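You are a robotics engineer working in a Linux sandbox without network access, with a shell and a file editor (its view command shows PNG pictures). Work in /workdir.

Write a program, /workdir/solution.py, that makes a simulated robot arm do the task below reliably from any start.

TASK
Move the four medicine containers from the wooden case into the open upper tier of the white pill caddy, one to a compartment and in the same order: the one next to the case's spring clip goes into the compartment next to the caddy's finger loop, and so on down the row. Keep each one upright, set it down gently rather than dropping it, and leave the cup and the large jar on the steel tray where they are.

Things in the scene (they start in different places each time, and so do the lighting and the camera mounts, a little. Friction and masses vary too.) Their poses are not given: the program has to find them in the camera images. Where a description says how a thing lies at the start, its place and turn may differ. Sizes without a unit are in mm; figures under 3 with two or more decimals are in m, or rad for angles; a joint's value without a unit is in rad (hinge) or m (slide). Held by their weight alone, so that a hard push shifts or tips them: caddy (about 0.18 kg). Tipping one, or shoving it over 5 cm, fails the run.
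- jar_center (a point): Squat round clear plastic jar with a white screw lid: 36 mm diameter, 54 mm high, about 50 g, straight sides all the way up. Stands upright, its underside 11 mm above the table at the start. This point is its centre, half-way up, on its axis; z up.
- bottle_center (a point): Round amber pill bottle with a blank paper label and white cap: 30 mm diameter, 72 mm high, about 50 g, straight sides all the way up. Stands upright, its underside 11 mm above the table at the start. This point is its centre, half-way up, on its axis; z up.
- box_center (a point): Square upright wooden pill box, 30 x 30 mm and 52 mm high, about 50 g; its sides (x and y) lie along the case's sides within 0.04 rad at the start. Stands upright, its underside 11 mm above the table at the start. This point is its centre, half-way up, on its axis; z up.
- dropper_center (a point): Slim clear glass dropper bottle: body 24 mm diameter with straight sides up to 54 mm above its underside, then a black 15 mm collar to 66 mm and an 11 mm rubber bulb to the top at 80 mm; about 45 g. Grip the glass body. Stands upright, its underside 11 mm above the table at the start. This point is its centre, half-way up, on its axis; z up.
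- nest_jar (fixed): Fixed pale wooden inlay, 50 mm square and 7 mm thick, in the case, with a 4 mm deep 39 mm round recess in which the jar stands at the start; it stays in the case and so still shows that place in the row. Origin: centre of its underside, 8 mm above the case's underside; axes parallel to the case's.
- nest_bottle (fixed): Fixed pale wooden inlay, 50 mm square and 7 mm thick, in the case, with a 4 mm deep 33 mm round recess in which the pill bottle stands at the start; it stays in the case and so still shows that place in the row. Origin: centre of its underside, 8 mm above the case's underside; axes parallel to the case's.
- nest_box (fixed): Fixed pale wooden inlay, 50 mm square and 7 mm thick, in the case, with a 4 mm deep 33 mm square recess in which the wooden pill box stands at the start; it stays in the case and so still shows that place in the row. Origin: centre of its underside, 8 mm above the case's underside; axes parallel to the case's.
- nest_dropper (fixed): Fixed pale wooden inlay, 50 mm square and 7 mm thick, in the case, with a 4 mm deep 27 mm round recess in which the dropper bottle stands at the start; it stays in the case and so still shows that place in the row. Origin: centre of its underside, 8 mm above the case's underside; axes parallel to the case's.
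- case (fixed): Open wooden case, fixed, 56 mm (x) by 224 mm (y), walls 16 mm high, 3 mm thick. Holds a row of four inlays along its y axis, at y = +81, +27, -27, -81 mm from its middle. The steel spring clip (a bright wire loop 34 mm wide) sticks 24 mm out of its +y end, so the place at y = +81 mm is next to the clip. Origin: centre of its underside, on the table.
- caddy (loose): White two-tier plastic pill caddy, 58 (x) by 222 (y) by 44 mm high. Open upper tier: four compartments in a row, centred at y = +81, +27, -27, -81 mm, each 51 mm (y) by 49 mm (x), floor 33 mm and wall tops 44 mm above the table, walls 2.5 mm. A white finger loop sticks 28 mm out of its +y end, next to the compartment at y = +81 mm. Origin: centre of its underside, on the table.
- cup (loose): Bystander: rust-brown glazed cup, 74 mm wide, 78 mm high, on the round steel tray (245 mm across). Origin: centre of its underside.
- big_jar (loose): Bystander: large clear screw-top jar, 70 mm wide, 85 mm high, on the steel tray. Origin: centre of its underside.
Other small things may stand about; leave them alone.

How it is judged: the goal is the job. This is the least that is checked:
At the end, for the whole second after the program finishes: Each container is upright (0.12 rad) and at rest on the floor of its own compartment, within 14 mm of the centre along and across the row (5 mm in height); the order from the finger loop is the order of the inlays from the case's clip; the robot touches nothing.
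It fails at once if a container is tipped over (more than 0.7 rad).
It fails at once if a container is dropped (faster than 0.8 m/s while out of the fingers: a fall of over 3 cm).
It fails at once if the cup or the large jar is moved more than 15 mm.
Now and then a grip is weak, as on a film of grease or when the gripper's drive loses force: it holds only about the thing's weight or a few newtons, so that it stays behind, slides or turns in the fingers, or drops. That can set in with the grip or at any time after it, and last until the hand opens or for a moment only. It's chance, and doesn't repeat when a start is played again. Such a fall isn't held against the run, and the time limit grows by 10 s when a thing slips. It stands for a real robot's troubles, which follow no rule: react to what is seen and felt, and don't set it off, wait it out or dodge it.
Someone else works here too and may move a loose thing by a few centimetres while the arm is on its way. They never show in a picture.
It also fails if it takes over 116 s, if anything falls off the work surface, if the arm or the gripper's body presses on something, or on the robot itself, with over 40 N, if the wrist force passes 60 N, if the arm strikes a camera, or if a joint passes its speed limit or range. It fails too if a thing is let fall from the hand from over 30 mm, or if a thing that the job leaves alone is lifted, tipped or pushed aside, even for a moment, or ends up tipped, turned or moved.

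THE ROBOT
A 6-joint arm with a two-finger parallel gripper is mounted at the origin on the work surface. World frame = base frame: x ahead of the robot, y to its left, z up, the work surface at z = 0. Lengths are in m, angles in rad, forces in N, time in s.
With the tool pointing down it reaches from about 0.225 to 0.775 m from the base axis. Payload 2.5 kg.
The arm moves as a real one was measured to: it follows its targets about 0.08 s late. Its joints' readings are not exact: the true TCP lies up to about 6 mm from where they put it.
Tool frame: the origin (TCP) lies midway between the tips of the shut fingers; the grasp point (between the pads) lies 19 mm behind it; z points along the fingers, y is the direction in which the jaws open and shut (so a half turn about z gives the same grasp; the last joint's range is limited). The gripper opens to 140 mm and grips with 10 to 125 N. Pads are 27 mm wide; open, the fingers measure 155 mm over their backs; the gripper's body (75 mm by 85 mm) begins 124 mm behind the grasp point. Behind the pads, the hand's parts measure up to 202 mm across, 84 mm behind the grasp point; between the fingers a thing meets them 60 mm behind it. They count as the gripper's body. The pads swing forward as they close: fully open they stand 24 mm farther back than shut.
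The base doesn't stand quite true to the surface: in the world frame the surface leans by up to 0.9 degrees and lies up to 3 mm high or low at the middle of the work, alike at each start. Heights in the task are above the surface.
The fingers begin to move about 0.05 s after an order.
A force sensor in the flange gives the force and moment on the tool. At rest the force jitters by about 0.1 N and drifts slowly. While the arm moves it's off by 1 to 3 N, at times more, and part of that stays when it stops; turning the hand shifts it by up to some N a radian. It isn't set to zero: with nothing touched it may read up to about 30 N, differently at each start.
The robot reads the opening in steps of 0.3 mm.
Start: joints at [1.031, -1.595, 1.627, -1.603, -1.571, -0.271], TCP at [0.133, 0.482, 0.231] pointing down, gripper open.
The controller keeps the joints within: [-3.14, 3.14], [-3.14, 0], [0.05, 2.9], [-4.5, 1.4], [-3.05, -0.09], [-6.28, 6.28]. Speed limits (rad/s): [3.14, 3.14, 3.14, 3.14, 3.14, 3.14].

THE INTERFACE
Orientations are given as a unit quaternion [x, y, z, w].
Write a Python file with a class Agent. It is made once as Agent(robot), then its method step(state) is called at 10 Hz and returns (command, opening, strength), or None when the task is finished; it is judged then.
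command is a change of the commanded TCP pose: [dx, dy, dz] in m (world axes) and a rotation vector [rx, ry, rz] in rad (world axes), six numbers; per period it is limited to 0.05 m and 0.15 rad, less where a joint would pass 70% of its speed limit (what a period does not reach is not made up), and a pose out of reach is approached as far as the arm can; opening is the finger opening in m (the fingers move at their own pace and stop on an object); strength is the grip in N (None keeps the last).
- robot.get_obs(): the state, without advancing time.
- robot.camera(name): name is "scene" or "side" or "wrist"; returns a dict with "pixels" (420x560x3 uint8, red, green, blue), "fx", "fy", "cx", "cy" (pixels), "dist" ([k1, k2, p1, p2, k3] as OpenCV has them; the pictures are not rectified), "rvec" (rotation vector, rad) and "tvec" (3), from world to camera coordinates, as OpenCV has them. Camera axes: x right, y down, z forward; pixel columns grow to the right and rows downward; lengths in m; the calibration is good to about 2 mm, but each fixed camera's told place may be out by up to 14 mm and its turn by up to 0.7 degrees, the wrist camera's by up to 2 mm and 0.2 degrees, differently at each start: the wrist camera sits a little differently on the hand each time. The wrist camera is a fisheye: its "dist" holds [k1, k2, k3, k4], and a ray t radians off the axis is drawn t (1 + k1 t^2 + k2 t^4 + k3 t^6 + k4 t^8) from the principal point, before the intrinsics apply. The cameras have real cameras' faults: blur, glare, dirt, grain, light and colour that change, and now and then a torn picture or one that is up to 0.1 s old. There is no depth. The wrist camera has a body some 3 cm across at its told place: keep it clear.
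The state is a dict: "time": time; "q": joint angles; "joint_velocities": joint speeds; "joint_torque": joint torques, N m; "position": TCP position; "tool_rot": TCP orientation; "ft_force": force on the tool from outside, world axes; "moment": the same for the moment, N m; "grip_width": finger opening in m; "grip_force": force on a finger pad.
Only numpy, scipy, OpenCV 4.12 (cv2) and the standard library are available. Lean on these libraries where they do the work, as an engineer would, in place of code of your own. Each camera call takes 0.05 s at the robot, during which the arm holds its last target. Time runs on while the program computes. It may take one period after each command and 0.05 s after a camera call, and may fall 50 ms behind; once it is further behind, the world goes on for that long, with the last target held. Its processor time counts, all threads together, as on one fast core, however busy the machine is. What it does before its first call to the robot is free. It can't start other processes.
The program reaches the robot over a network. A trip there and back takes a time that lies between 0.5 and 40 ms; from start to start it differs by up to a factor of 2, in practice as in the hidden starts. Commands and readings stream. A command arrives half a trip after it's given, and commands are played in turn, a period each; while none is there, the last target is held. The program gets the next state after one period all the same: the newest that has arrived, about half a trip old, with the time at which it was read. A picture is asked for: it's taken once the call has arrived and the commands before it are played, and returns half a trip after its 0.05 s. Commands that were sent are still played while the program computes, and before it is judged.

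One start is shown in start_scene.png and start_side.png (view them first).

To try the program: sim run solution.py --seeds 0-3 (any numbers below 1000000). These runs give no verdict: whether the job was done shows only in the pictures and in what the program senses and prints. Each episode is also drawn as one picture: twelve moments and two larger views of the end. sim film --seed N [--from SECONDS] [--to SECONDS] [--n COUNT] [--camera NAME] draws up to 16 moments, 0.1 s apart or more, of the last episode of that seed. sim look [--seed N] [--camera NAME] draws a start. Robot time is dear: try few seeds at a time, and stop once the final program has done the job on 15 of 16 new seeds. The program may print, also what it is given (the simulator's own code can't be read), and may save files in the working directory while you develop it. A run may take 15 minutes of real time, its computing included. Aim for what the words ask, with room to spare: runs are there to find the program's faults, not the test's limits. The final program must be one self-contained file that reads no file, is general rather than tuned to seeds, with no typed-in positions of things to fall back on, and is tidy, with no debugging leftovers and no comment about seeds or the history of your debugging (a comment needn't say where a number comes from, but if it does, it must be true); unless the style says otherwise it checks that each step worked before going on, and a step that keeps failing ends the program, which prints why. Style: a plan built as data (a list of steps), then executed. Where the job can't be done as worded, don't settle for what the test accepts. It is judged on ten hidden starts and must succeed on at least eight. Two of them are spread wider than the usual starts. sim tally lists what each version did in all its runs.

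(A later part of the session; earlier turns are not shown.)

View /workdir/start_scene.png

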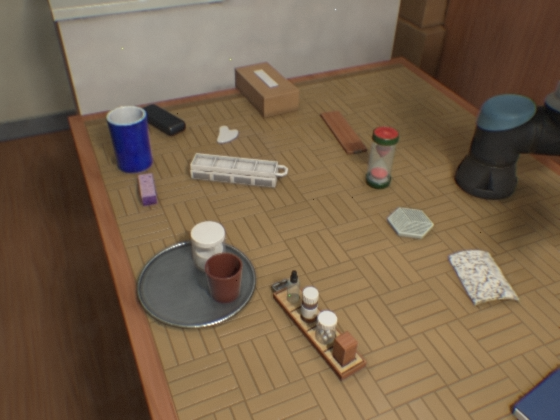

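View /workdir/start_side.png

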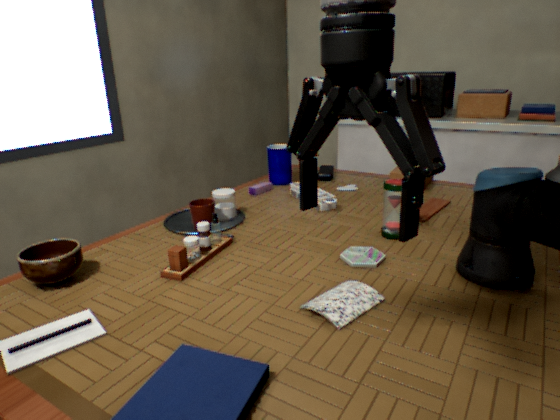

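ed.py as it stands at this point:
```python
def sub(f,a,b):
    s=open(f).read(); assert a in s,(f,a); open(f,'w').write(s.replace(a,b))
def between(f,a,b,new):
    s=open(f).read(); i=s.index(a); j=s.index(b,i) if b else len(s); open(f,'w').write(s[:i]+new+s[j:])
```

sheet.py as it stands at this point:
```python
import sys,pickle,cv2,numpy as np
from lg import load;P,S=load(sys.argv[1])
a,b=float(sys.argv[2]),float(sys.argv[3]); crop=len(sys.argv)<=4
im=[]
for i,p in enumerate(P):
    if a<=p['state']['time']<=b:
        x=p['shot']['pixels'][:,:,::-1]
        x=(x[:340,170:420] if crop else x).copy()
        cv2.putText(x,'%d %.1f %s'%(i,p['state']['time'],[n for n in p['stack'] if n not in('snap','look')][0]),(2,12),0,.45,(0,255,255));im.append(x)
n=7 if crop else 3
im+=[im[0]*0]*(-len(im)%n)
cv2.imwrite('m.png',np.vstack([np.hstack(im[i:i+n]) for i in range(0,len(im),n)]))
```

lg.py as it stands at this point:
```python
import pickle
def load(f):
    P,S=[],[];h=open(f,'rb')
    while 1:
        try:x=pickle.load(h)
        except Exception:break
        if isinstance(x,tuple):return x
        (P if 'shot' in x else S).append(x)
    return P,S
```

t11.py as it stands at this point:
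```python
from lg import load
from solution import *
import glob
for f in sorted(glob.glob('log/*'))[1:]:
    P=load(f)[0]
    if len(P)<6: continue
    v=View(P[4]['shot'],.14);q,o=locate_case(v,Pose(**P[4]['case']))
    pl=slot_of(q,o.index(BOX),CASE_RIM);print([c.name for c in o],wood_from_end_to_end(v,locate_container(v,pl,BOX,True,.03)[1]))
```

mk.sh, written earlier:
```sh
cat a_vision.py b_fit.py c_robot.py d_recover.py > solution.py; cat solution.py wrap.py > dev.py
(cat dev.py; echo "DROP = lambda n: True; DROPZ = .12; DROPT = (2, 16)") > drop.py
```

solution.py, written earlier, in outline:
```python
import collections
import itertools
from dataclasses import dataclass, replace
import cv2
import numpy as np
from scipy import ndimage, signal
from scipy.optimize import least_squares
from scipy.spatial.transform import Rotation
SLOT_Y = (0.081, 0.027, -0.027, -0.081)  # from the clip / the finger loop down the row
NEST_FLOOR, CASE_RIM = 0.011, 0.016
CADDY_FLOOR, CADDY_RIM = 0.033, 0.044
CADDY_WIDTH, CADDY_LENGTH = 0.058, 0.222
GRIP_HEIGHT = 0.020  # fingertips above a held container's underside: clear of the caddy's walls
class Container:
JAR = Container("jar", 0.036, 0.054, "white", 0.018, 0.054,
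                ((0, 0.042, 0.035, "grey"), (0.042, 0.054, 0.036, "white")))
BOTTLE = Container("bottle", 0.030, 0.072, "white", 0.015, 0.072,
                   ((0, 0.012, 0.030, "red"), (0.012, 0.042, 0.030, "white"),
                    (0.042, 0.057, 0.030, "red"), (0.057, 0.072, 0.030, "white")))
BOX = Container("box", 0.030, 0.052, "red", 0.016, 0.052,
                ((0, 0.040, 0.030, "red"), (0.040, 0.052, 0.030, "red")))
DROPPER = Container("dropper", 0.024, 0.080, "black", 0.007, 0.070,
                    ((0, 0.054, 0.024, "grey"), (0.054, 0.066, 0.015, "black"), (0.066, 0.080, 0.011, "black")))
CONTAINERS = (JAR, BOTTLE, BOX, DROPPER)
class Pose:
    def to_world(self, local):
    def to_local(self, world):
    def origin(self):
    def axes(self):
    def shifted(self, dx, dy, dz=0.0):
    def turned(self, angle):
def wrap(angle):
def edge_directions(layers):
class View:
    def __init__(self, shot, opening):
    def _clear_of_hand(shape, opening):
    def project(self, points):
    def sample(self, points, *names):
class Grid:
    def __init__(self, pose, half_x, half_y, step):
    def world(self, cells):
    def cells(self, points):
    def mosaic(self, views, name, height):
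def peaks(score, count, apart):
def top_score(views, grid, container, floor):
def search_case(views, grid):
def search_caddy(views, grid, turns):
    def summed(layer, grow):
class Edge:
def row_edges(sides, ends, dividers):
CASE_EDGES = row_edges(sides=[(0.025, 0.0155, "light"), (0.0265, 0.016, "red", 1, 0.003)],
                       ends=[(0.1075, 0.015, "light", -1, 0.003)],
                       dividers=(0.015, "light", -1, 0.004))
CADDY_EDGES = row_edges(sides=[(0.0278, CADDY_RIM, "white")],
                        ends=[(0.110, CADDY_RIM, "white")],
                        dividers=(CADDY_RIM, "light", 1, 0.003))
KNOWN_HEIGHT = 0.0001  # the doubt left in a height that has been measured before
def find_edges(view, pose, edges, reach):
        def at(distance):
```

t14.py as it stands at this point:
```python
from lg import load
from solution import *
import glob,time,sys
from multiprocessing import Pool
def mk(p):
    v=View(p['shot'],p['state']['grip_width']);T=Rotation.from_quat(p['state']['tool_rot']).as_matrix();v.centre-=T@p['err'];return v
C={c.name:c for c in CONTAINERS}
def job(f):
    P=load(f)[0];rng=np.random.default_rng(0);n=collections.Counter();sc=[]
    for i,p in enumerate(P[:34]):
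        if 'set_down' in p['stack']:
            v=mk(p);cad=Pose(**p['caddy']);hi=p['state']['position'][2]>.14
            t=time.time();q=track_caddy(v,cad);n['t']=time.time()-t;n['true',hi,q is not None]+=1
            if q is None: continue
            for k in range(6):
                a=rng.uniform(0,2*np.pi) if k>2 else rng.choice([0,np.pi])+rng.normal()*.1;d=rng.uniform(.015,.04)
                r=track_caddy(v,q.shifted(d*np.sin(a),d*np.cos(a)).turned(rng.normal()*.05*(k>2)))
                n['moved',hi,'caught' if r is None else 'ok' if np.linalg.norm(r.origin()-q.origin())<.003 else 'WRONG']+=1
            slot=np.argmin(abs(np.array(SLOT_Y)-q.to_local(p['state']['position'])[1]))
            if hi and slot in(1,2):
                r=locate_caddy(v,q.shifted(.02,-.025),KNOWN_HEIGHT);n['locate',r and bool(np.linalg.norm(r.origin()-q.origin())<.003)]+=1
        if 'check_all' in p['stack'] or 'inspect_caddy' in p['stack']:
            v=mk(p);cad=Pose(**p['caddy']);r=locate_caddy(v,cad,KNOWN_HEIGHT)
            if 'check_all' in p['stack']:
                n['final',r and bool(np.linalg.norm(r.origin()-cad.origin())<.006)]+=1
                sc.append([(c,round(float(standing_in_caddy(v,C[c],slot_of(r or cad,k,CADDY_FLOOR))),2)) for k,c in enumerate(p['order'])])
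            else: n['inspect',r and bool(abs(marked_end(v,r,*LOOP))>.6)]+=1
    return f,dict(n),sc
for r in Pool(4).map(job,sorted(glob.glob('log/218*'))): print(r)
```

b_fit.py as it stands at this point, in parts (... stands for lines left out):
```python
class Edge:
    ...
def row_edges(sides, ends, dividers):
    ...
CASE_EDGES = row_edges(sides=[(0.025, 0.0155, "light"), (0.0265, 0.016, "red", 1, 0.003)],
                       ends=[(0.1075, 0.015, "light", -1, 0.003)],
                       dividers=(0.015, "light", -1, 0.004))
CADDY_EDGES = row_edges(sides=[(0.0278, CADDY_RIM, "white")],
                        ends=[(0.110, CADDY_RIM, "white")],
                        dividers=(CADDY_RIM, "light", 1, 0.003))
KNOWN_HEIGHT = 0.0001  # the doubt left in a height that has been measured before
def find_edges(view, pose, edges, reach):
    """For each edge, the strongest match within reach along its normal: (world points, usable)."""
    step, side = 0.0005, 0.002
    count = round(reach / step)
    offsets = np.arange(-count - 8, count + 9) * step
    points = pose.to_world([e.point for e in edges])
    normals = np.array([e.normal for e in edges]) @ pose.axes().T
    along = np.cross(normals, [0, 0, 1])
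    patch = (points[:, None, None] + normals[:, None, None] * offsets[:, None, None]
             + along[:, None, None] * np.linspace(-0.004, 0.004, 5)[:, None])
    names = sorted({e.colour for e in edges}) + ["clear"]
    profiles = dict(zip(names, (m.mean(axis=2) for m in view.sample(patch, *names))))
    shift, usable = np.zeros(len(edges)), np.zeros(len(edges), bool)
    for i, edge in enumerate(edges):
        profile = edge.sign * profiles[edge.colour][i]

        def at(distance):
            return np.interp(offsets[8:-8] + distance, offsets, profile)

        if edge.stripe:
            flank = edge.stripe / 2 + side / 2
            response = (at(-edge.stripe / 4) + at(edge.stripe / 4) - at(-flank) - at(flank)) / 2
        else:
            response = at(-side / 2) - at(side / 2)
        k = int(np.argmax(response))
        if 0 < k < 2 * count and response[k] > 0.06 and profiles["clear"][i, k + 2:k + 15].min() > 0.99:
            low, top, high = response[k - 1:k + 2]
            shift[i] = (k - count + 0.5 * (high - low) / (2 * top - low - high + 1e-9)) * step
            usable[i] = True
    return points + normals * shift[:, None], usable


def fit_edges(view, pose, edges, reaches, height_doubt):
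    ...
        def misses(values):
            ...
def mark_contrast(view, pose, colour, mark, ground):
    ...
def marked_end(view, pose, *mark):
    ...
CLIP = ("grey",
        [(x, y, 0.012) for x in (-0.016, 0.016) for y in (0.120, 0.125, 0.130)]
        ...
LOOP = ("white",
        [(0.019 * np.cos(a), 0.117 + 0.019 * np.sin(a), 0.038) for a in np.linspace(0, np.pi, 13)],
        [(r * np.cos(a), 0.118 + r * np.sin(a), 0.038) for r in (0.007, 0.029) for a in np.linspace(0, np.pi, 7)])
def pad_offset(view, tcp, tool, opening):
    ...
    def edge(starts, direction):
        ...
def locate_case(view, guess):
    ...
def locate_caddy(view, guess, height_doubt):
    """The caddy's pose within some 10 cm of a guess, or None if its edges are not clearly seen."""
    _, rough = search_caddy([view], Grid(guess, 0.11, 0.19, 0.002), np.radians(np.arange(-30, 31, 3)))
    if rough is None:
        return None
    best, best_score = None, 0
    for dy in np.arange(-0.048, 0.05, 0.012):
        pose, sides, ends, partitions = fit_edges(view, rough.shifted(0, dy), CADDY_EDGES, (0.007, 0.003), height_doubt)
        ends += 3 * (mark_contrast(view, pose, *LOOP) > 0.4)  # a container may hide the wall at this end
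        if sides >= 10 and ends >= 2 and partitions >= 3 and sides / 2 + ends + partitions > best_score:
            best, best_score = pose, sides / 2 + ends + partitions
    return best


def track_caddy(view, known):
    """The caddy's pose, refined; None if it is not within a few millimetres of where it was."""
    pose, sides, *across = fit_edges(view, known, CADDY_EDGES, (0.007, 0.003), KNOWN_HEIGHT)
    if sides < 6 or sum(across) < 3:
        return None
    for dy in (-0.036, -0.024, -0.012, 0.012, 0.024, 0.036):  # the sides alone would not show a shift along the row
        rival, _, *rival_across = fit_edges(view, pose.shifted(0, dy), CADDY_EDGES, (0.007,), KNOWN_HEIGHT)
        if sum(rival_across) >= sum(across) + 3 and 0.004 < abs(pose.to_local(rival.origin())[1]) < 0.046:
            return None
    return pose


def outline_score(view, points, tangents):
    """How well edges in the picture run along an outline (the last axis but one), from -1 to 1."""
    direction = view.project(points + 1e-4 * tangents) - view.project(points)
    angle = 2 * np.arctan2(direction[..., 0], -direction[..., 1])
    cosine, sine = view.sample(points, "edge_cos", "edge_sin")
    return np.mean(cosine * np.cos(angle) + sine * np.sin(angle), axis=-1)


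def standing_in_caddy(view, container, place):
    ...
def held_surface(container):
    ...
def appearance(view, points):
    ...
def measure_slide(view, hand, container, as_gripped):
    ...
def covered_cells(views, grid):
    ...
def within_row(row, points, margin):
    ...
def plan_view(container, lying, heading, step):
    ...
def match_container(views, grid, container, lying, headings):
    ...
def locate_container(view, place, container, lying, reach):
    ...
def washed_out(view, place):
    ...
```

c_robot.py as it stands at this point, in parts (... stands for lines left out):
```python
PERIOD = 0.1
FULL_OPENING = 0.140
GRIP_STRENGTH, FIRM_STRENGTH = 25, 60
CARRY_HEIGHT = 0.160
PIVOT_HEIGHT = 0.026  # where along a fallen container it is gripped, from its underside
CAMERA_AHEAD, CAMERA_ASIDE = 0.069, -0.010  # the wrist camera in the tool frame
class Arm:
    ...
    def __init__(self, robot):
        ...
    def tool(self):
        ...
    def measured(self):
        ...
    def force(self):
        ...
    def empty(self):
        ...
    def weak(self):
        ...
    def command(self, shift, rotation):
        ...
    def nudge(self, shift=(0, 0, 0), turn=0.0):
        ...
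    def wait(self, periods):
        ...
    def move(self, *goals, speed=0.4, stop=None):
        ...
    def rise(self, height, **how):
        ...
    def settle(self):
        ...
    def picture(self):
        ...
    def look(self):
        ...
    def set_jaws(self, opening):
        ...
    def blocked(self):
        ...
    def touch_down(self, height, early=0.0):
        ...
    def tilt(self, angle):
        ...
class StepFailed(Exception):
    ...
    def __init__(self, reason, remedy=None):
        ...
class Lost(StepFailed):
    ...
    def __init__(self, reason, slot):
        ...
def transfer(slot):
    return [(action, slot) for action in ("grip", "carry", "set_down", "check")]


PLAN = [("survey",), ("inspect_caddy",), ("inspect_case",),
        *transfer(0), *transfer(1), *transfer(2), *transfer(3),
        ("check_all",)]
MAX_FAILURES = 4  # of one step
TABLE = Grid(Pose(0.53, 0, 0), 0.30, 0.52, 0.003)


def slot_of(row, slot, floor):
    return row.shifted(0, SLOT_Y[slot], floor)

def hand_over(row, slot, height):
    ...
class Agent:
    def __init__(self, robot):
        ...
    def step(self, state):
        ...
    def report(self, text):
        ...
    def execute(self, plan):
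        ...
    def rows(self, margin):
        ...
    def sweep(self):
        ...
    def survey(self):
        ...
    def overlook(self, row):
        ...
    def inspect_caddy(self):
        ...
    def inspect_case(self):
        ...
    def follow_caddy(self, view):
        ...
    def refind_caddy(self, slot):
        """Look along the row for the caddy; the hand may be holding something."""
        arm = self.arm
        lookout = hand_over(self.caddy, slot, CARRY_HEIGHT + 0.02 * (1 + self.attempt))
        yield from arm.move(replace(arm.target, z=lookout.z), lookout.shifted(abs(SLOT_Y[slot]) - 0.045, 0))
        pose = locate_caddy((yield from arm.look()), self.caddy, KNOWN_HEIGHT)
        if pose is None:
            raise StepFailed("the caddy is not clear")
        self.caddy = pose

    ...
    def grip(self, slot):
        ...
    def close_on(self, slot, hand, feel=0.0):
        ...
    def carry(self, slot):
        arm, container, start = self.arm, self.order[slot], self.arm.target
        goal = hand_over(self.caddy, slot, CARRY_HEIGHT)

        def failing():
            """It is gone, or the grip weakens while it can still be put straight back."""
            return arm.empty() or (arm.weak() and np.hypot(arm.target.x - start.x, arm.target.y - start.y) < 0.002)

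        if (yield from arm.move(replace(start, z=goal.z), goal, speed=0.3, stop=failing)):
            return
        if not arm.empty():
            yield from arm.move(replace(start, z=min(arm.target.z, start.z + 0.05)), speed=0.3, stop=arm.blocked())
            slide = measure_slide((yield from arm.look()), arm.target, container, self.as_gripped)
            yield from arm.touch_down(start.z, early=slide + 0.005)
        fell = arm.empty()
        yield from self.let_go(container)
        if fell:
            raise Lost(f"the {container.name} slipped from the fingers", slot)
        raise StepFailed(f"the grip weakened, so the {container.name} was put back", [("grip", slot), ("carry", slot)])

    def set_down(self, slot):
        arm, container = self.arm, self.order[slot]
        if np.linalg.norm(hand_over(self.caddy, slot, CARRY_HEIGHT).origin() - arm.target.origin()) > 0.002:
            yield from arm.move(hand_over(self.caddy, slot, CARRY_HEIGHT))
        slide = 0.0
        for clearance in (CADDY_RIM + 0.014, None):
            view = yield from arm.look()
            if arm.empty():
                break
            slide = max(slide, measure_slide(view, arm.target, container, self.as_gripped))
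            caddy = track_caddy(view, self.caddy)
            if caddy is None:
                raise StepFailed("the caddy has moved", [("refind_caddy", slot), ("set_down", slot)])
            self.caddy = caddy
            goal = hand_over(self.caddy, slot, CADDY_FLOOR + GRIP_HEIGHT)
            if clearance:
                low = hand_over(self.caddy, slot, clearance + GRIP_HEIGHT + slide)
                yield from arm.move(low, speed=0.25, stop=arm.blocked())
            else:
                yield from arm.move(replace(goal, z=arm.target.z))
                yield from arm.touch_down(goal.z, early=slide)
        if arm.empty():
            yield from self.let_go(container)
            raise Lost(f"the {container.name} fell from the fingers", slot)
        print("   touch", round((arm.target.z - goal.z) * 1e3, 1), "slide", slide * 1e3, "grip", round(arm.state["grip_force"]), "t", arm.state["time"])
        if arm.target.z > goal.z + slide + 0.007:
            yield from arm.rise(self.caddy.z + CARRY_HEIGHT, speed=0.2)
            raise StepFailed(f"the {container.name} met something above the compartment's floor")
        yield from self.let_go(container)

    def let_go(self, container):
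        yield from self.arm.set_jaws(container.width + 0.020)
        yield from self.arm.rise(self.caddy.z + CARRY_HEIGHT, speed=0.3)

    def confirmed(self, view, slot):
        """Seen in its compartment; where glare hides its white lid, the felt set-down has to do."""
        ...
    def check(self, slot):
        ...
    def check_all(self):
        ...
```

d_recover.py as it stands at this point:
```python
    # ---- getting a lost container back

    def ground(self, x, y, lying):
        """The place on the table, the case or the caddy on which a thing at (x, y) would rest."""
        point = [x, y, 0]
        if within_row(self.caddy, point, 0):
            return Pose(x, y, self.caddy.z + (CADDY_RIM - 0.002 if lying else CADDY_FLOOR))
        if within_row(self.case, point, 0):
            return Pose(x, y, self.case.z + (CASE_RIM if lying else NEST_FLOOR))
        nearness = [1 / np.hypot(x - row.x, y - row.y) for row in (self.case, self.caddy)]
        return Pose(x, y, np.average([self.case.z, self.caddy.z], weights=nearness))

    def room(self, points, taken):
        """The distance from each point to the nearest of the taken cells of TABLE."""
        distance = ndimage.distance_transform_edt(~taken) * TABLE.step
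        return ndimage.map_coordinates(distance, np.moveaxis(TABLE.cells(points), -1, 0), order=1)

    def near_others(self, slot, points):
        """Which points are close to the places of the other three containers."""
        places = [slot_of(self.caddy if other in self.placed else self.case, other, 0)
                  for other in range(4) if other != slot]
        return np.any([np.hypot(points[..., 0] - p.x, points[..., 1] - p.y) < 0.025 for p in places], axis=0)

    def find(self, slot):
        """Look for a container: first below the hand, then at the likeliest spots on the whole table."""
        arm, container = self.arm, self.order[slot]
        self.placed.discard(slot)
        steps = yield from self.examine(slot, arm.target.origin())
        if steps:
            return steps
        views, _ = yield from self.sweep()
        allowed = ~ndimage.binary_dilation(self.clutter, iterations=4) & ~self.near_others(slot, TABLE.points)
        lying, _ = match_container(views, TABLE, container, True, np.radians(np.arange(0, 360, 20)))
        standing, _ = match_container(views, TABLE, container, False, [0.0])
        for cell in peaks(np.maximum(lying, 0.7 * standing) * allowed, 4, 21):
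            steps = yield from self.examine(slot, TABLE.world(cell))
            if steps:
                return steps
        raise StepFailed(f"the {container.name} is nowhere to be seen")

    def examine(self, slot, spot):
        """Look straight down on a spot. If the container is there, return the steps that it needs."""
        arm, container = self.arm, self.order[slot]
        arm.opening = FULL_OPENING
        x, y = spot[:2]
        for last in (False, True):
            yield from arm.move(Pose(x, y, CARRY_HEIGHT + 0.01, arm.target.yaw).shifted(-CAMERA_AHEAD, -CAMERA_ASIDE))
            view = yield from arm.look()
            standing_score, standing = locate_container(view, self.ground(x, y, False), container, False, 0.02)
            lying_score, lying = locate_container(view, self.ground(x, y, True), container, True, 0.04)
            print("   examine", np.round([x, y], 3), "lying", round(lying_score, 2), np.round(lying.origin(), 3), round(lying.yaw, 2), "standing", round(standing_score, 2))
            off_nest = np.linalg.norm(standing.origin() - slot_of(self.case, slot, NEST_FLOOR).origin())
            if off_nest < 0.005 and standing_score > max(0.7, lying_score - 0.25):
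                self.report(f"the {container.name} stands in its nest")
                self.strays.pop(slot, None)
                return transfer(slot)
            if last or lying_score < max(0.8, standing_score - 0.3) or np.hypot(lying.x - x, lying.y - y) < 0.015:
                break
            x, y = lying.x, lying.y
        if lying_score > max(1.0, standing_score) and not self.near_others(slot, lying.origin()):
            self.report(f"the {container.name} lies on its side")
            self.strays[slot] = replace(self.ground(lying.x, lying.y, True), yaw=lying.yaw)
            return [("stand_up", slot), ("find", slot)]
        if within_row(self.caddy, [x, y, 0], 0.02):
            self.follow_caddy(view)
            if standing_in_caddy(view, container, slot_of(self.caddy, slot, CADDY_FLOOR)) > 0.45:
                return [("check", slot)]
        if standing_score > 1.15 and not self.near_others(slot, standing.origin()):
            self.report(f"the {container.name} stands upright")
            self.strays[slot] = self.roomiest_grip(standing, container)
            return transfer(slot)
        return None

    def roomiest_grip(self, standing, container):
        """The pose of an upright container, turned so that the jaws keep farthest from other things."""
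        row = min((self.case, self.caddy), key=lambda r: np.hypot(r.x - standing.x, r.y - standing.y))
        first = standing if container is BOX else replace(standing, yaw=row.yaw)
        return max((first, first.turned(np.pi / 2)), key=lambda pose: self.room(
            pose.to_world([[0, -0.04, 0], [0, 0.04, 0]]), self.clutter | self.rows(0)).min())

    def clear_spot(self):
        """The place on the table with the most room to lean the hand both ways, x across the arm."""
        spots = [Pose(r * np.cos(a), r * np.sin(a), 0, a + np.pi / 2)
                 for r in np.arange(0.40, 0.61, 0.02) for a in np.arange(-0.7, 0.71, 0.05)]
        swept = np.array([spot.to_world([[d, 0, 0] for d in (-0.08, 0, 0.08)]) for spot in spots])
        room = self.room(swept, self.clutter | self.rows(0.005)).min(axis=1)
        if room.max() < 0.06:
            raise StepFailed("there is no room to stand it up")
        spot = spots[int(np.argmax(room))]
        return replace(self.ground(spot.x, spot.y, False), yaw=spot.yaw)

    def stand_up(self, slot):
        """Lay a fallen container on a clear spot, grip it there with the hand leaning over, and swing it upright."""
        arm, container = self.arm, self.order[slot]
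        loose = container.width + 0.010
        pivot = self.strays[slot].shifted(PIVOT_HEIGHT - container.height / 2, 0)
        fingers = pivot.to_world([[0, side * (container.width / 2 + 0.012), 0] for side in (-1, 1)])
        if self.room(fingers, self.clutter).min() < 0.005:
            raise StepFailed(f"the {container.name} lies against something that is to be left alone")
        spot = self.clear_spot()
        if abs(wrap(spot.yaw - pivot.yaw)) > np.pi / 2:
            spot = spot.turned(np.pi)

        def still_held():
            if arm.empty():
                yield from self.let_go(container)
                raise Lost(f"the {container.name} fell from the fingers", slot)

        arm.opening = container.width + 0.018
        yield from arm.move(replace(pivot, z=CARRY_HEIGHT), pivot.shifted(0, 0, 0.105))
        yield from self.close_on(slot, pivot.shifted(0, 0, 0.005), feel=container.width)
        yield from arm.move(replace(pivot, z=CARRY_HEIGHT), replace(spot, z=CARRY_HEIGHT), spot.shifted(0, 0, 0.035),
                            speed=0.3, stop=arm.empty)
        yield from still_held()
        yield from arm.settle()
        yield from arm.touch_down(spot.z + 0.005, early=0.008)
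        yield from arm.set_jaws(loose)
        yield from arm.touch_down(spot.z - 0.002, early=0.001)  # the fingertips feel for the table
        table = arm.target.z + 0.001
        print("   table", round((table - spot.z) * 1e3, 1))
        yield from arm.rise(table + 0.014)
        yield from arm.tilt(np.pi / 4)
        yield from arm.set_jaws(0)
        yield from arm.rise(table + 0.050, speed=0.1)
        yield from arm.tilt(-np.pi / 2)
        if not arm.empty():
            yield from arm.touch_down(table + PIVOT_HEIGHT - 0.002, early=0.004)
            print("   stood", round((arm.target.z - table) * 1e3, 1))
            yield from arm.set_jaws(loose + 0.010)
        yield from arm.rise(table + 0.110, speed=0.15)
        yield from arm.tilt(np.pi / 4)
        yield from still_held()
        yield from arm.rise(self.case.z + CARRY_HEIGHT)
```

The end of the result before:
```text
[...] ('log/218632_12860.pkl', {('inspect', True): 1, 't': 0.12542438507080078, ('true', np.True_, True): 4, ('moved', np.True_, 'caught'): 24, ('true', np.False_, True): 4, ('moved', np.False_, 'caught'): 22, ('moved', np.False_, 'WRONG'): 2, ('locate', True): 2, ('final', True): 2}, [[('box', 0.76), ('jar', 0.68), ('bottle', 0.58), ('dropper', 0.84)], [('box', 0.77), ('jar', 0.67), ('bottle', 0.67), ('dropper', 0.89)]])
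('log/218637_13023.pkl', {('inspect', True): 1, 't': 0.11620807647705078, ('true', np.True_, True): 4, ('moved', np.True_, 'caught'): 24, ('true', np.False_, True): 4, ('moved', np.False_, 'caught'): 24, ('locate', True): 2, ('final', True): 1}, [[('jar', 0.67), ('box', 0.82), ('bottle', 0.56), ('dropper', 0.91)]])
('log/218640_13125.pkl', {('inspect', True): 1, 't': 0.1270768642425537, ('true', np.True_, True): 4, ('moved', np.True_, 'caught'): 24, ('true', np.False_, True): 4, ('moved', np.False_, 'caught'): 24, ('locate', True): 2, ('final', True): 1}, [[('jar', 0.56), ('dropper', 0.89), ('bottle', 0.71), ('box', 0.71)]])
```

```bash
cd /workdir; python3 - <<'E'
from ed import *
sub('t14.py',"                n['moved'","                if r is not None and np.linalg.norm(r.origin()-q.origin())>.003: print(f,i,hi,np.round([d*np.sin(a)*1e3,d*np.cos(a)*1e3]),np.round(q.to_local(r.origin())*1e3),round(r.yaw-q.yaw,2),fit_edges(v,r,CADDY_EDGES,(.003,),KNOWN_HEIGHT)[1:],fit_edges(v,q,CADDY_EDGES,(.003,),KNOWN_HEIGHT)[1:])\n                n['moved'")
sub('t14.py',"else: n['inspect',r and bool(abs(marked_end(v,r,*LOOP))>.6)]+=1","else: print(f,'loop',marked_end(v,r,*LOOP),mark_contrast(v,r,*LOOP))")
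sub('t14.py',"print(r)","pass")
E
python3 t14.py; python3 sheet.py log/218489_7542.pkl 0 7.5 x
```

View /workdir/m.png

```text
log/218214_4065.pkl loop -0.8527553 0.14719954
log/218489_7546.pkl loop 0.9977319 0.9979945
log/218489_7546.pkl 7 True [-19.  -2.] [-18.  -0.  -0.] 0.0 (9, 4, 9) (18, 5, 12)
log/218489_7546.pkl 12 True [-20.   5.] [-18.  -0.  -0.] 0.0 (7, 4, 6) (14, 5, 8)
log/218489_7546.pkl 13 False [-1. 39.] [-0. 45. -0.] 0.0 (6, 1, 4) (12, 5, 4)
log/218489_7542.pkl loop 0.30361098 0.3044057
log/218489_7542.pkl 7 True [-19.  -2.] [-11.   0.  -0.] -0.0 (10, 4, 9) (20, 5, 12)
log/218489_7542.pkl 13 False [-1. 39.] [ 1. 46.  0.] -0.01 (6, 0, 4) (12, 5, 4)
log/218489_7542.pkl 23 False [-13.   7.] [-11.   0.  -0.] 0.0 (7, 0, 8) (12, 0, 8)
log/218637_13023.pkl loop 0.9731993 1.0
log/218489_7543.pkl loop -0.998179 0.00087362155
log/218489_7543.pkl 13 False [-1. 39.] [ 0. 45. -0.] -0.0 (6, 0, 3) (12, 5, 8)
log/218632_12860.pkl loop 0.97969836 1.0
log/218632_12860.pkl 8 False [  3. -37.] [ -0. -40.  -0.] 0.0 (14, 0, 8) (16, 0, 8)
log/218632_12860.pkl 23 False [-13.   7.] [-7.  1. -0.] 0.0 (8, 0, 8) (16, 0, 6)
log/218489_7545.pkl loop 0.99246836 0.99337894
log/218640_13125.pkl loop -0.94933444 0.050665557
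```

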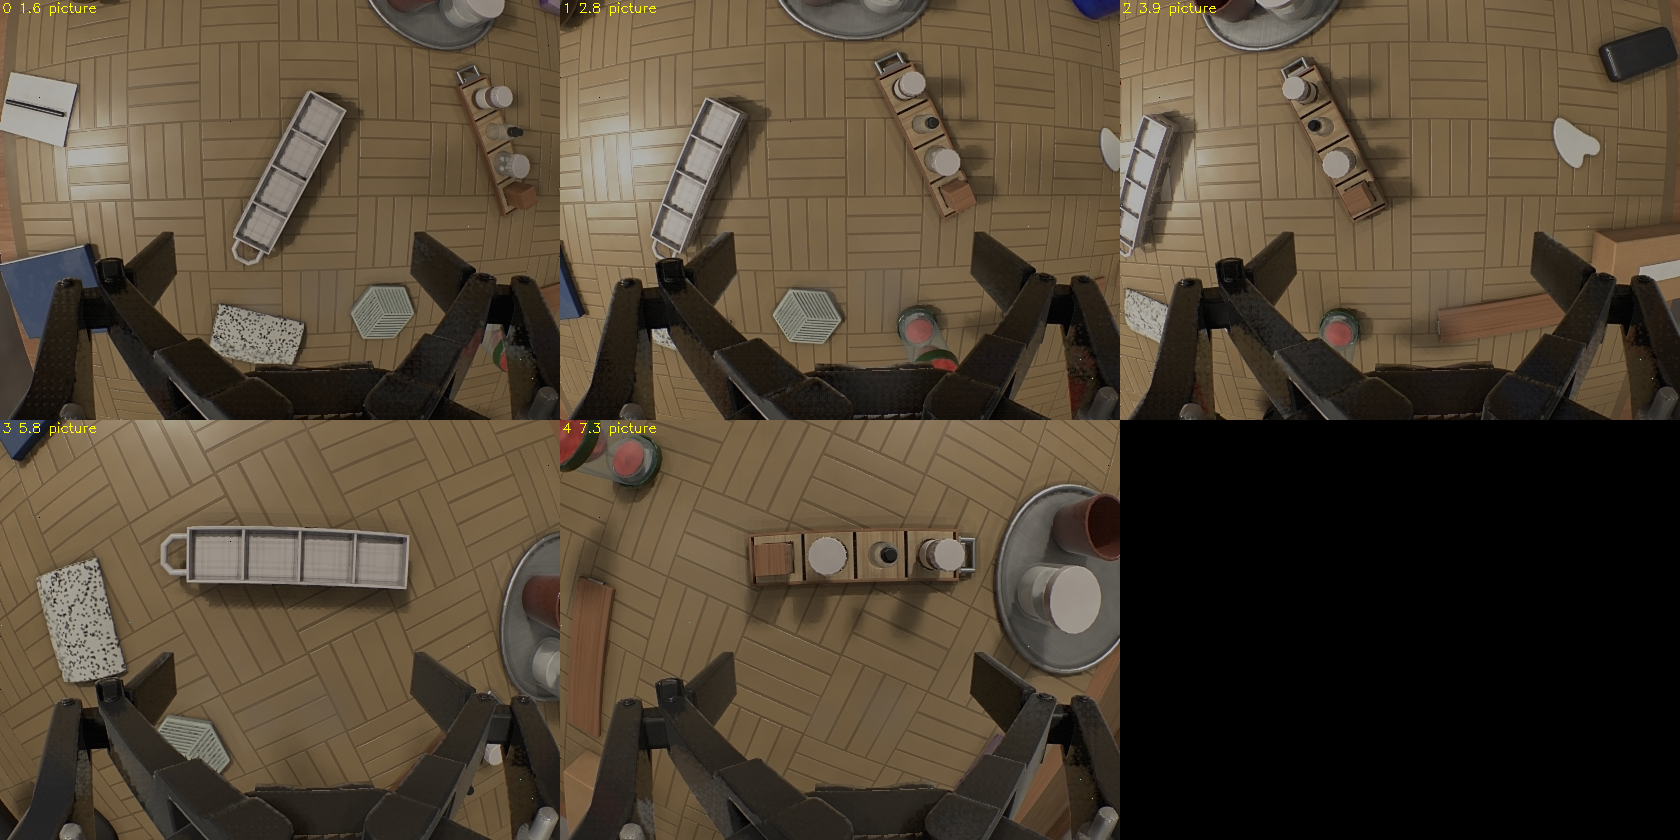

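```bash
cd /workdir; python3 - <<'E'
from ed import *
between('b_fit.py','    for dy in (-0.036, -0.024','def outline_score','''    # A shifted caddy still matches some of the edges, so no pose around this one may fit clearly better.
    shifts = [(0, dy) for dy in (0.012, 0.024, 0.036)] + [(dx, 0) for dx in (0.010, 0.021)]
    for shift in np.concatenate([shifts, np.negative(shifts)]):
        rival, *matches = fit_edges(view, pose.shifted(*shift), CADDY_EDGES, (0.007,), KNOWN_HEIGHT)
        if sum(matches) >= sides + sum(across) + 4 and 0.004 < np.linalg.norm(rival.origin() - pose.origin()) < 0.05:
            return None
    return pose


''')
E
sh mk.sh; sed -i "s/: pass/: print([k for k in r[1].items() if k[0][0]=='true'])/" t14.py; python3 t14.py | grep -v loop; python3 -c "
from solution import *
from lg import load
np.set_printoptions(precision=2,suppress=True)
p=load('log/218489_7542.pkl')[0][3];v=View(p['shot'],.14);r=locate_caddy(v,Pose(**p['caddy']),.01);print(r,fit_edges(v,r,CADDY_EDGES,(.003,),.01))
for n in('white','grey','light'):print(n,v.sample(r.to_world(LOOP[1]),n)[0],v.sample(r.to_world(LOOP[2]),n)[0])
r=locate_caddy(v,Pose(**p['caddy']),KNOWN_HEIGHT);print(r)
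"
```

```text
log/218489_7546.pkl 13 False [-1. 39.] [-0. 45. -0.] 0.0 (6, 1, 4) (12, 5, 4)
log/218489_7545.pkl 28 True [ 2. 21.] [ 0. 28.  0.] -0.0 (20, 0, 3) (20, 2, 6)
log/218640_13125.pkl 18 False [-0. 28.] [ 0. 26. -0.] -0.0 (12, 3, 0) (12, 3, 3)
log/218489_7542.pkl 18 False [-0. 28.] [ 0. 26. -0.] 0.0 (11, 3, 1) (10, 3, 4)
log/218632_12860.pkl 8 False [  3. -37.] [ -0. -40.  -0.] 0.0 (14, 0, 8) (16, 0, 8)
log/218632_12860.pkl 22 True [ 2. 21.] [ 0. 22. -0.] -0.0 (20, 0, 3) (20, 2, 7)
log/218632_12860.pkl 22 True [-1. 18.] [-0. 12. -0.] -0.0 (20, 0, 4) (20, 2, 7)
[(('true', np.True_, True), 4), (('true', np.False_, True), 4)]
[(('true', np.True_, True), 4), (('true', np.False_, True), 4)]
[(('true', np.True_, True), 4), (('true', np.False_, True), 4)]
[(('true', np.True_, True), 4), (('true', np.False_, True), 4)]
[(('true', np.True_, True), 4), (('true', np.False_, True), 4)]
[(('true', np.True_, True), 4), (('true', np.False_, True), 4)]
[(('true', np.True_, True), 4), (('true', np.False_, True), 4)]
[(('true', np.True_, True), 4), (('true', np.False_, True), 4)]
Pose(x=np.float64(0.5048132050780364), y=np.float64(0.2175207501124528), z=np.float64(0.006671832249886845), yaw=np.float64(1.0887366587290281)) (Pose(x=np.float64(0.5048143435839617), y=np.float64(0.21752057451369783), z=np.float64(0.0066689006831075455), yaw=np.float64(1.0887932900236075)), 24, 10, 12)
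white [1. 1. 1. 1. 1. 1. 1. 1. 1. 1. 1. 1. 1.] [0.   0.02 0.   0.01 0.01 0.02 0.   0.05 0.   0.03 0.01 0.   0.   0.  ]
grey [1.27 1.3  1.3  1.3  1.3  1.27 1.22 1.27 1.24 1.24 1.28 1.3  1.3 ] [-0.05  0.12 -0.04  0.03  0.03  0.06  0.08  0.1  -0.01  0.05  0.02  0.
 -0.03  0.01]
light [0.5  0.49 0.33 0.39 0.33 0.4  0.42 0.39 0.36 0.44 0.46 0.49 0.43] [-0.28 -0.13 -0.24 -0.12 -0.08 -0.07 -0.16  0.01 -0.13  0.03 -0.    0.01
 -0.04 -0.27]
Pose(x=np.float64(0.5111987639056148), y=np.float64(0.21419565222887946), z=np.float64(2.0537443105771327e-05), yaw=np.float64(1.0874818951228309))
```

```bash
cd /workdir; python3 - <<'E'
from ed import *
sub('b_fit.py','sum(across) + 4 and','sum(across) + 3 and')
open('wrap2.py','w').write('''
_carry = Agent.carry
def carry(s, slot):
    if slot == s.shove:
        s.shove = None; a = s.rng.uniform(0, 6.28); s.caddy = s.caddy.shifted(.03 * np.cos(a), .03 * np.sin(a)).turned(.08); print('   SHOVE', round(a, 2))
    return (yield from _carry(s, slot))
Agent.carry = carry; Agent.shove = int(Agent.rng.integers(4)); _n = int(Agent.rng.integers(1, 5)); DROP = lambda n: n == _n
''')
E
echo 'cat wrap2.py >> drop.py' >> mk.sh; sh mk.sh; sim run drop.py --seeds 38-41 | cut -c1-200 | grep -v "option\|case \["; sim run dev.py --seeds 24 | grep -v "option\|case \["
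```

```text
seed 38: ran (97.89 s, 2.18 s of it while the program computed)
  peaks (forces smoothed over 0.04 s; joint_speed as a share of its limit): {'wrist_N': 29.64, 'joint_speed': 0.5}; upsets: ['caddy was moved 34 mm at 4.4 s']
  printed:
    log/218965_21383.pkl
      6.5 s: order from the clip: jar, dropper, bottle, box
       SHOVE 2.41
       STAGED DROP 11.925 [ 0.549 -0.082  0.162]
     12.4 s: set_down 0 failed: the caddy has moved
     14.5 s: set_down 0 failed: the jar fell from the fingers
       examine [ 0.585 -0.153] lying 0.91 [ 0.588 -0.161  0.044] -0.05 standing 0.94
       examine [ 0.491 -0.081] lying 1.37 [ 0.489 -0.082  0.005] 3.04 standing 0.99
     22.0 s: the jar lies on its side
       table -1.0
       stood 22.0
       examine [ 0.42 -0.13] lying 0.76 [ 0.427 -0.119  0.005] 4.4 standing 1.61
     47.3 s: the jar stands upright
       touch -1.0 slide 0.0 grip 26 t 61.1167
     62.4 s: the jar stands in compartment 1
       touch 2.0 slide 1.0 grip 26 t 70.7667
     72.1 s: the dropper stands in compartment 2
       touch 2.0 slide 0.0 grip 26 t 81.425
     82.7 s: the bottle stands in compartment 3
       touch 3.0 slide 1.0 grip 25 t 91.1833
     92.5 s: the box stands in compartment 4
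     96.5 s: done: all four containers stand in the caddy
seed 39: ran (109.48 s, 4.71 s of it while the program computed)
  peaks (forces smoothed over 0.04 s; joint_speed as a share of its limit): {'wrist_N': 38.3, 'joint_speed': 0.45}
  printed:
    log/218964_21386.pkl
      7.6 s: order from the clip: dropper, bottle, jar, box
       STAGED DROP 13.7333 [0.668 0.196 0.166]
     15.5 s: set_down 0 failed: the dropper fell from the fingers
       examine [0.67  0.205] lying 0.79 [0.682 0.182 0.047] 4.56 standing 0.32
       examine [0.272 0.345] lying 0.61 [0.26  0.329 0.005] 2.88 standing 0.42
       examine [0.698 0.195] lying 0.76 [0.682 0.187 0.047] 4.56 standing 1.15
       examine [ 0.686 -0.156] lying 0.94 [ 0.686 -0.155  0.004] 5.08 standing 0.79
       examine [0.674 0.426] lying 1.28 [0.689 0.411 0.005] 1.52 standing 1.07
       examine [0.689 0.411] lying 1.28 [0.689 0.41  0.005] 1.52 standing 1.02
     33.0 s: the dropper lies on its side
       table -0.0
       stood 25.0
       examine [0.46 0.  ] lying 0.51 [0.443 0.007 0.005] 6.13 standing 1.63
     57.0 s: the dropper stands upright
       touch -3.0 slide 1.0 grip 26 t 70.4
     71.7 s: the dropper stands in compartment 1
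       SHOVE 1.56
     78.0 s: set_down 1 failed: the caddy has moved
       touch 0.0 slide 0.0 grip 26 t 82.4667
     83.8 s: the bottle stands in compartment 2
       touch 0.0 slide 0.0 grip 26 t 94.025
     95.3 s: the jar stands in compartment 3
       touch 0.0 slide 0.0 grip 26 t 104.9833
    106.3 s: the box stands in compartment 4
    108.1 s: done: all four containers stand in the caddy
seed 40: ran (80.59 s, 2.21 s of it while the program computed)
  peaks (forces smoothed over 0.04 s; joint_speed as a share of its limit): {'wrist_N': 21.34, 'joint_speed': 0.56}
  printed:
    log/218965_21388.pkl
      8.3 s: order from the clip: dropper, bottle, jar, box
       touch 2.0 slide 0.0 grip 26 t 17.9583
     19.3 s: the dropper stands in compartment 1
       STAGED DROP 24.4167 [ 0.579 -0.044  0.166]
     25.7 s: carry 1 failed: the bottle slipped from the fingers
       examine [0.518 0.139] lying 1.08 [0.525 0.104 0.005] 5.13 standing 0.85
       examine [0.525 0.104] lying 1.46 [0.535 0.081 0.005] 1.99 standing 0.8
     27.5 s: the bottle lies on its side
       table -1.0
       stood 22.0
       examine [ 0.421 -0.23 ] lying 0.6 [ 0.422 -0.222  0.005] 1.83 standing 1.62
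     52.3 s: the bottle stands upright
       touch 1.0 slide 0.0 grip 25 t 66.0167
     67.3 s: the bottle stands in compartment 2
       SHOVE 2.47
     76.1 s: set_down 2 failed: the caddy has moved
     76.8 s: refind_caddy 2 failed: the caddy is not clear
     77.6 s: refind_caddy 2 failed: the caddy is not clear
     78.4 s: refind_caddy 2 failed: the caddy is not clear
     79.2 s: refind_caddy 2 failed: the caddy is not clear
     79.2 s: giving up, as this step keeps failing
seed 41: ran (98.55 s, 2.59 s of it while the program computed)
  peaks (forces smoothed over 0.04 s; joint_speed as a share of its limit): {'wrist_N': 35.95, 'joint_speed': 0.58}; upsets: ['caddy was moved 15 mm at 4.6 s']
  printed:
    log/218964_21389.pkl
      7.2 s: order from the clip: box, jar, dropper, bottle
       touch 1.0 slide 0.0 grip 25 t 16.2667
     17.6 s: the box stands in compartment 1
       touch 3.0 slide 3.0 grip 64 t 26.725
     28.0 s: the jar stands in compartment 2
       STAGED DROP 33.775 [ 0.598 -0.168  0.163]
     35.1 s: carry 2 failed: the dropper slipped from the fingers
       examine [ 0.602 -0.309] lying 0.64 [ 0.6   -0.332  0.045] 3.82 standing 0.36
       examine [ 0.659 -0.255] lying 1.24 [ 0.657 -0.254  0.004] 5.86 standing 0.83
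     44.7 s: the dropper lies on its side
       table -0.0
       stood 23.0
       examine [ 0.382 -0.118] lying 0.58 [ 0.405 -0.126  0.005] 3.09 standing 1.65
     67.5 s: the dropper stands upright
       touch -3.0 slide 0.0 grip 26 t 81.5833
     82.9 s: the dropper stands in compartment 3
       SHOVE 1.83
     89.5 s: set_down 3 failed: the caddy has moved
       touch 4.0 slide 4.0 grip 61 t 94.05
     95.3 s: the bottle stands in compartment 4
     97.2 s: done: all four containers stand in the caddy
seed 38 drawn, picture: /workdir/pics/film_44_38.png
seed 39 drawn, picture: /workdir/pics/film_44_39.png
seed 40 drawn, picture: /workdir/pics/film_44_40.png
seed 41 drawn, picture: /workdir/pics/film_44_41.png
4 run
seed 24: ran (29.05 s, 0.52 s of it while the program computed)
  peaks (forces smoothed over 0.04 s; joint_speed as a share of its limit): {'wrist_N': 14.04, 'joint_speed': 0.37}; upsets: ['caddy was moved 35 mm at 5.4 s']
  printed:
    log/219265_31056.pkl
      7.6 s: order from the clip: box, dropper, bottle, jar
       touch -1.0 slide 0.0 grip 26 t 16.45
     17.8 s: the box stands in compartment 1
     24.3 s: set_down 1 failed: the caddy has moved
     25.3 s: refind_caddy 1 failed: the caddy is not clear
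     26.1 s: refind_caddy 1 failed: the caddy is not clear
     26.9 s: refind_caddy 1 failed: the caddy is not clear
     27.6 s: refind_caddy 1 failed: the caddy is not clear
     27.6 s: giving up, as this step keeps failing
seed 24 drawn, picture: /workdir/pics/film_45_24.png
1 run
```

```bash
cd /workdir; cat > t15.py <<'E'
from lg import load
from solution import *
np.set_printoptions(precision=1,suppress=True)
def mk(p):
    v=View(p['shot'],p['state']['grip_width']);T=Rotation.from_quat(p['state']['tool_rot']).as_matrix();v.centre-=T@p['err'];return v
im=[]
for f in('log/218965_21388.pkl','log/219265_31056.pkl'):
  P=load(f)[0];row=[]
  for p in P[-5:-2]:
    v=mk(p);g=Pose(**p['caddy']);s,r=search_caddy([v], Grid(g, 0.11, 0.19, 0.002), np.radians(np.arange(-30, 31, 3)));print(p['stack'][2],s,r and g.to_local(r.origin())*1e3,r and r.yaw-g.yaw,'own',fit_edges(v,g,CADDY_EDGES,(.007,.003),KNOWN_HEIGHT)[1:],locate_caddy(v,g,KNOWN_HEIGHT))
    row.append(np.vstack([p['shot']['pixels'][:260,:,::-1],cv2.cvtColor(np.uint8(v.maps['white'][:260]*255),cv2.COLOR_GRAY2BGR)]))
  im.append(np.hstack(row))
cv2.imwrite('m.png',np.vstack(im))
E
python3 t15.py
```

View /workdir/m.png

```text
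set_down 0.30868446826934814 [20.7  5.9  0. ] -0.10471975511965947 own (2, 0, 0) None
refind_caddy 0.36552682518959045 [20.7  5.9  0. ] -0.10471975511965947 own (2, 1, 0) None
refind_caddy 0.39140409231185913 [20.7  5.9  0. ] -0.10471975511965947 own (3, 0, 0) None
set_down 0.06898025423288345 [ 140. -122.    0.] 0.0 own (8, 1, 0) None
refind_caddy 0.31158336997032166 [ -0. -48.   0.] 0.0 own (16, 5, 2) None
refind_caddy 0.44571757316589355 [ -0. -56.   0.] 0.0 own (16, 5, 2) None
```

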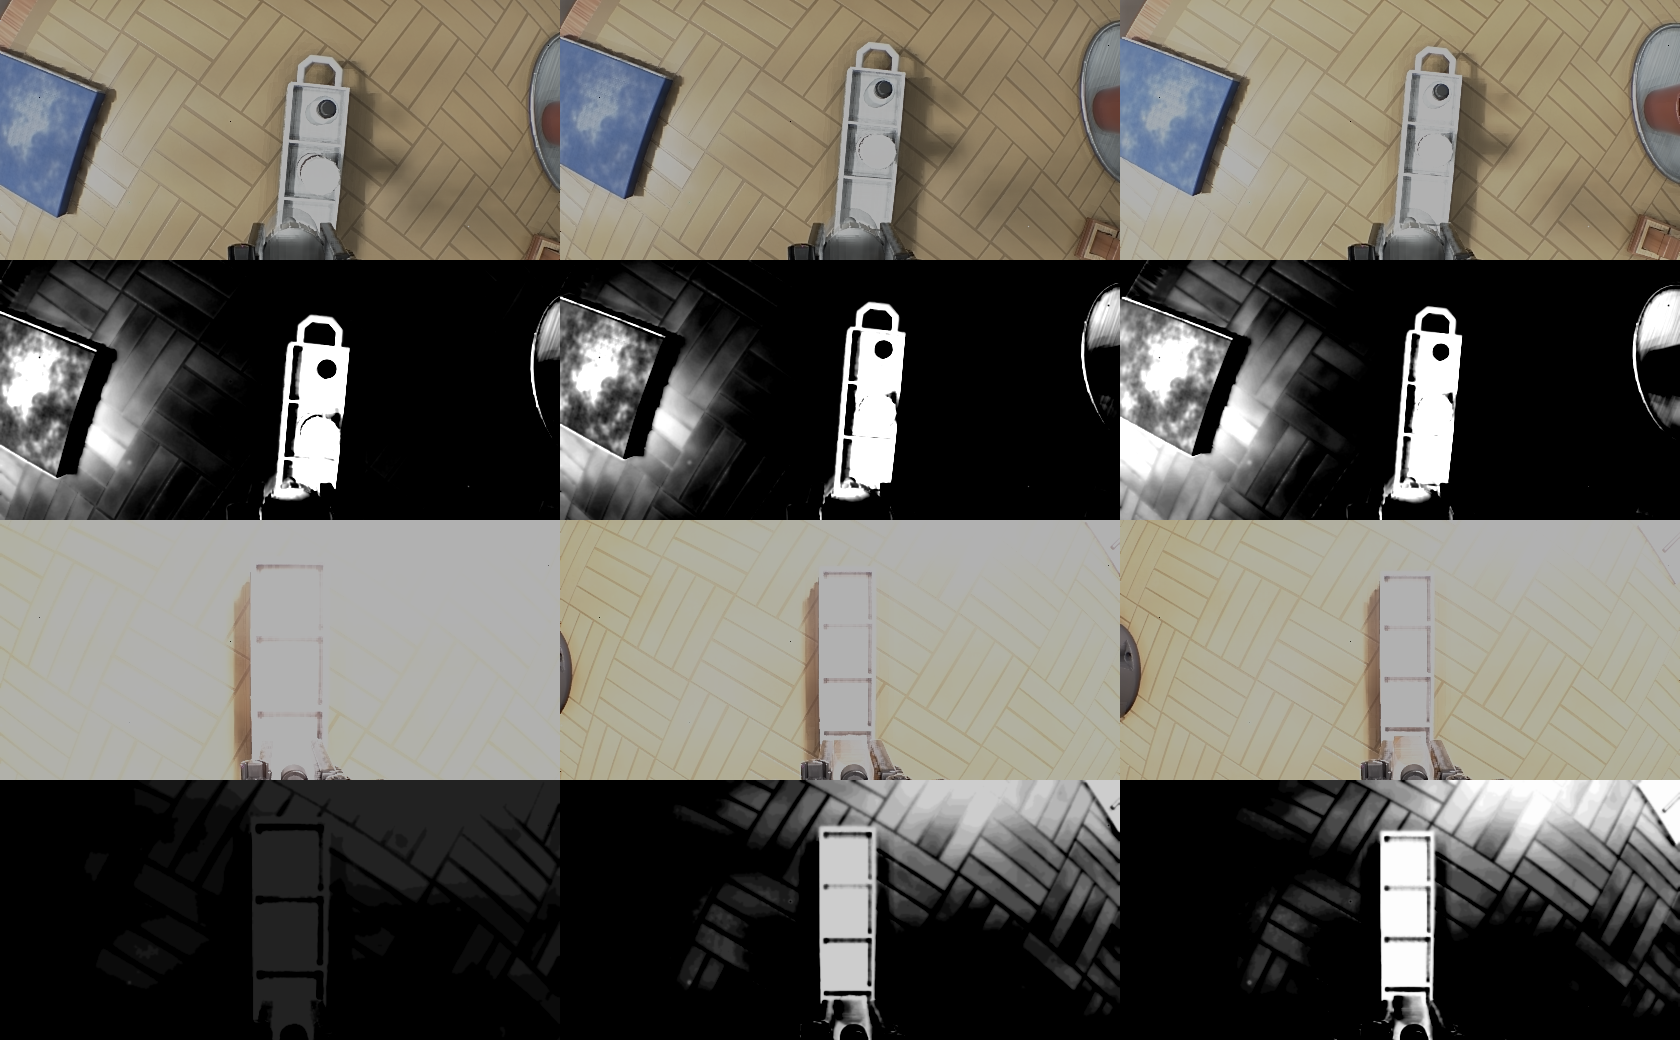

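```bash
cd /workdir; python3 - <<'E'
from ed import *
sub('b_fit.py','response[k] > 0.06','response[k] > (0.03 if edge.colour == "light" else 0.06)')
sub('b_fit.py','''        ends += 3 * (mark''','''        ends += 4 * (mark''')
sub('b_fit.py','ends >= 2 and partitions >= 3 and','ends >= 2 and ends + partitions >= 6 and')
sub('c_robot.py','''        pose = locate_caddy((yield from arm.look()), self.caddy, KNOWN_HEIGHT)
''','''        view = yield from arm.look()
        pose = track_caddy(view, self.caddy) or locate_caddy(view, self.caddy, KNOWN_HEIGHT)
''')
between('c_robot.py','    def set_down','    def let_go','''    def aim(self, slot):
        """Measure the caddy and the held container's slide, over a few pictures if need be. Returns the slide."""
        arm = self.arm
        for _ in range(3):
            view = yield from arm.look()
            yield from self.ensure_held(slot)
            caddy = track_caddy(view, self.caddy)
            if caddy:
                self.caddy = caddy
                return measure_slide(view, arm.target, self.order[slot], self.as_gripped)
        raise StepFailed("the caddy is not seen where it was", [("refind_caddy", slot), ("set_down", slot)])

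    def set_down(self, slot):
        arm, container = self.arm, self.order[slot]
        above = hand_over(self.caddy, slot, CARRY_HEIGHT)
        if np.linalg.norm(above.origin() - arm.target.origin()) > 0.002:
            yield from arm.move(above)
        slide = yield from self.aim(slot)
        low = hand_over(self.caddy, slot, CADDY_RIM + 0.014 + GRIP_HEIGHT + slide)
        free = yield from arm.move(low, speed=0.25, stop=arm.blocked())
        if free and self.attempt == 0:  # a last look, in case the caddy was moved during the descent
            slide = max(slide, (yield from self.aim(slot)))
        goal = hand_over(self.caddy, slot, CADDY_FLOOR + GRIP_HEIGHT)
        if free:
            yield from arm.move(replace(goal, z=arm.target.z))
            yield from arm.touch_down(goal.z, early=max(slide, 0.002))
        yield from self.ensure_held(slot)
        print("   touch", round((arm.target.z - goal.z) * 1e3, 1), "slide", slide * 1e3, "grip", round(arm.state["grip_force"]), "t", arm.state["time"])
        if arm.target.z > goal.z + max(slide, 0) + 0.0075:
            yield from arm.rise(above.z, speed=0.2)
            raise StepFailed(f"the {container.name} met something above the compartment's floor")
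        yield from self.let_go(container)

    def ensure_held(self, slot):
        if self.arm.empty():
            yield from self.let_go(self.order[slot])
            raise Lost(f"the {self.order[slot].name} slipped from the fingers", slot)

''')
sub('c_robot.py','''        fell = arm.empty()
        yield from self.let_go(container)
        if fell:
            raise Lost(f"the {container.name} slipped from the fingers", slot)
''','''        yield from self.ensure_held(slot)
        yield from self.let_go(container)
''')
between('d_recover.py','\n        def still_held','        arm.opening = container.width + 0.018','')
sub('d_recover.py','still_held()','self.ensure_held(slot)')
sub('c_robot.py','MAX_FAILURES = 4','MAX_FAILURES = 5')
sub('t14.py',"sorted(glob.glob('log/218*'))","sorted(glob.glob('log/218[2-6]*'))")
sub('t14.py',"k[0][0]=='true'","k[0][0] in('true','locate','final')")
E
sh mk.sh; python3 t15.py; python3 t14.py | grep -v loop; sed -i 's/,wood_from.*$/)/; s/q,o=locate_case(v,Pose(\*\*P\[4\]\[.case.\]))/q,o=locate_case(v,Pose(**P[4]["case"])) or (Pose(0,0,0),[BOX])/; s/print(\[c.name for c in o\])/print([c.name for c in o]==P[6]["order"] or (o,P[6]["order"]))/' t11.py; python3 t11.py | grep -v option | cut -c1-100 | sort | uniq -c
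```

```text
set_down 0.30868446826934814 [20.7  5.9  0. ] -0.10471975511965947 own (2, 0, 0) None
refind_caddy 0.36552682518959045 [20.7  5.9  0. ] -0.10471975511965947 own (2, 1, 1) None
refind_caddy 0.39140409231185913 [20.7  5.9  0. ] -0.10471975511965947 own (3, 0, 2) None
set_down 0.06898025423288345 [ 140. -122.    0.] 0.0 own (8, 1, 2) None
refind_caddy 0.31158336997032166 [ -0. -48.   0.] 0.0 own (16, 5, 5) Pose(x=np.float64(0.39775800156425295), y=np.float64(0.21145953513714752), z=np.float64(0.007717077472122594), yaw=np.float64(-2.5820973747568523))
refind_caddy 0.44571757316589355 [ -0. -56.   0.] 0.0 own (16, 5, 6) Pose(x=np.float64(0.34082166032831857), y=np.float64(0.3024603713595293), z=np.float64(0.007698298789348173), yaw=np.float64(-2.580458681397547))
log/218214_4065.pkl 25 True [-3. 15.] [-0. 17. -0.] 0.0 (14, 2, 4) (14, 2, 5)
log/218489_7546.pkl 8 False [-23.  -9.] [-17.  -8.  -0.] 0.0 (7, 0, 5) (16, 0, 8)
log/218489_7546.pkl 13 False [-1. 39.] [-0. 45. -0.] 0.0 (6, 1, 4) (12, 5, 4)
log/218489_7542.pkl 18 False [-0. 28.] [ 0. 26. -0.] 0.0 (11, 3, 1) (10, 3, 4)
log/218632_12860.pkl 8 False [  3. -37.] [ -0. -40.  -0.] 0.0 (14, 0, 8) (16, 0, 8)
log/218632_12860.pkl 22 True [ 2. 21.] [ 0. 23. -0.] -0.0 (20, 0, 5) (20, 2, 7)
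log/218632_12860.pkl 22 True [-1. 18.] [-0. 12. -0.] -0.0 (20, 0, 4) (20, 2, 7)
[(('true', np.True_, True), 4), (('true', np.False_, True), 3), (('locate', False), 1), (('locate', True), 1), (('true', np.False_, False), 1), (('final', True), 1)]
[(('true', np.True_, True), 4), (('true', np.False_, True), 4), (('locate', True), 2), (('final', True), 1)]
[(('true', np.True_, True), 4), (('true', np.False_, True), 4), (('locate', True), 2), (('final', True), 1)]
[(('true', np.True_, True), 4), (('true', np.False_, True), 4), (('locate', True), 2), (('final', True), 2)]
[(('true', np.True_, True), 4), (('true', np.False_, True), 4), (('locate', True), 2), (('final', True), 1)]
[(('true', np.True_, True), 4), (('true', np.False_, True), 4), (('locate', True), 2), (('final', True), 2)]
[(('true', np.True_, True), 4), (('true', np.False_, True), 4), (('locate', True), 2), (('final', True), 1)]
[(('true', np.True_, True), 4), (('true', np.False_, True), 4), (('locate', True), 2), (('final', True), 1)]
      1 ([Container(name='box', width=0.03, height=0.052, top_colour='red', top_radius=0.016, top_height=0.0
     32 True
```

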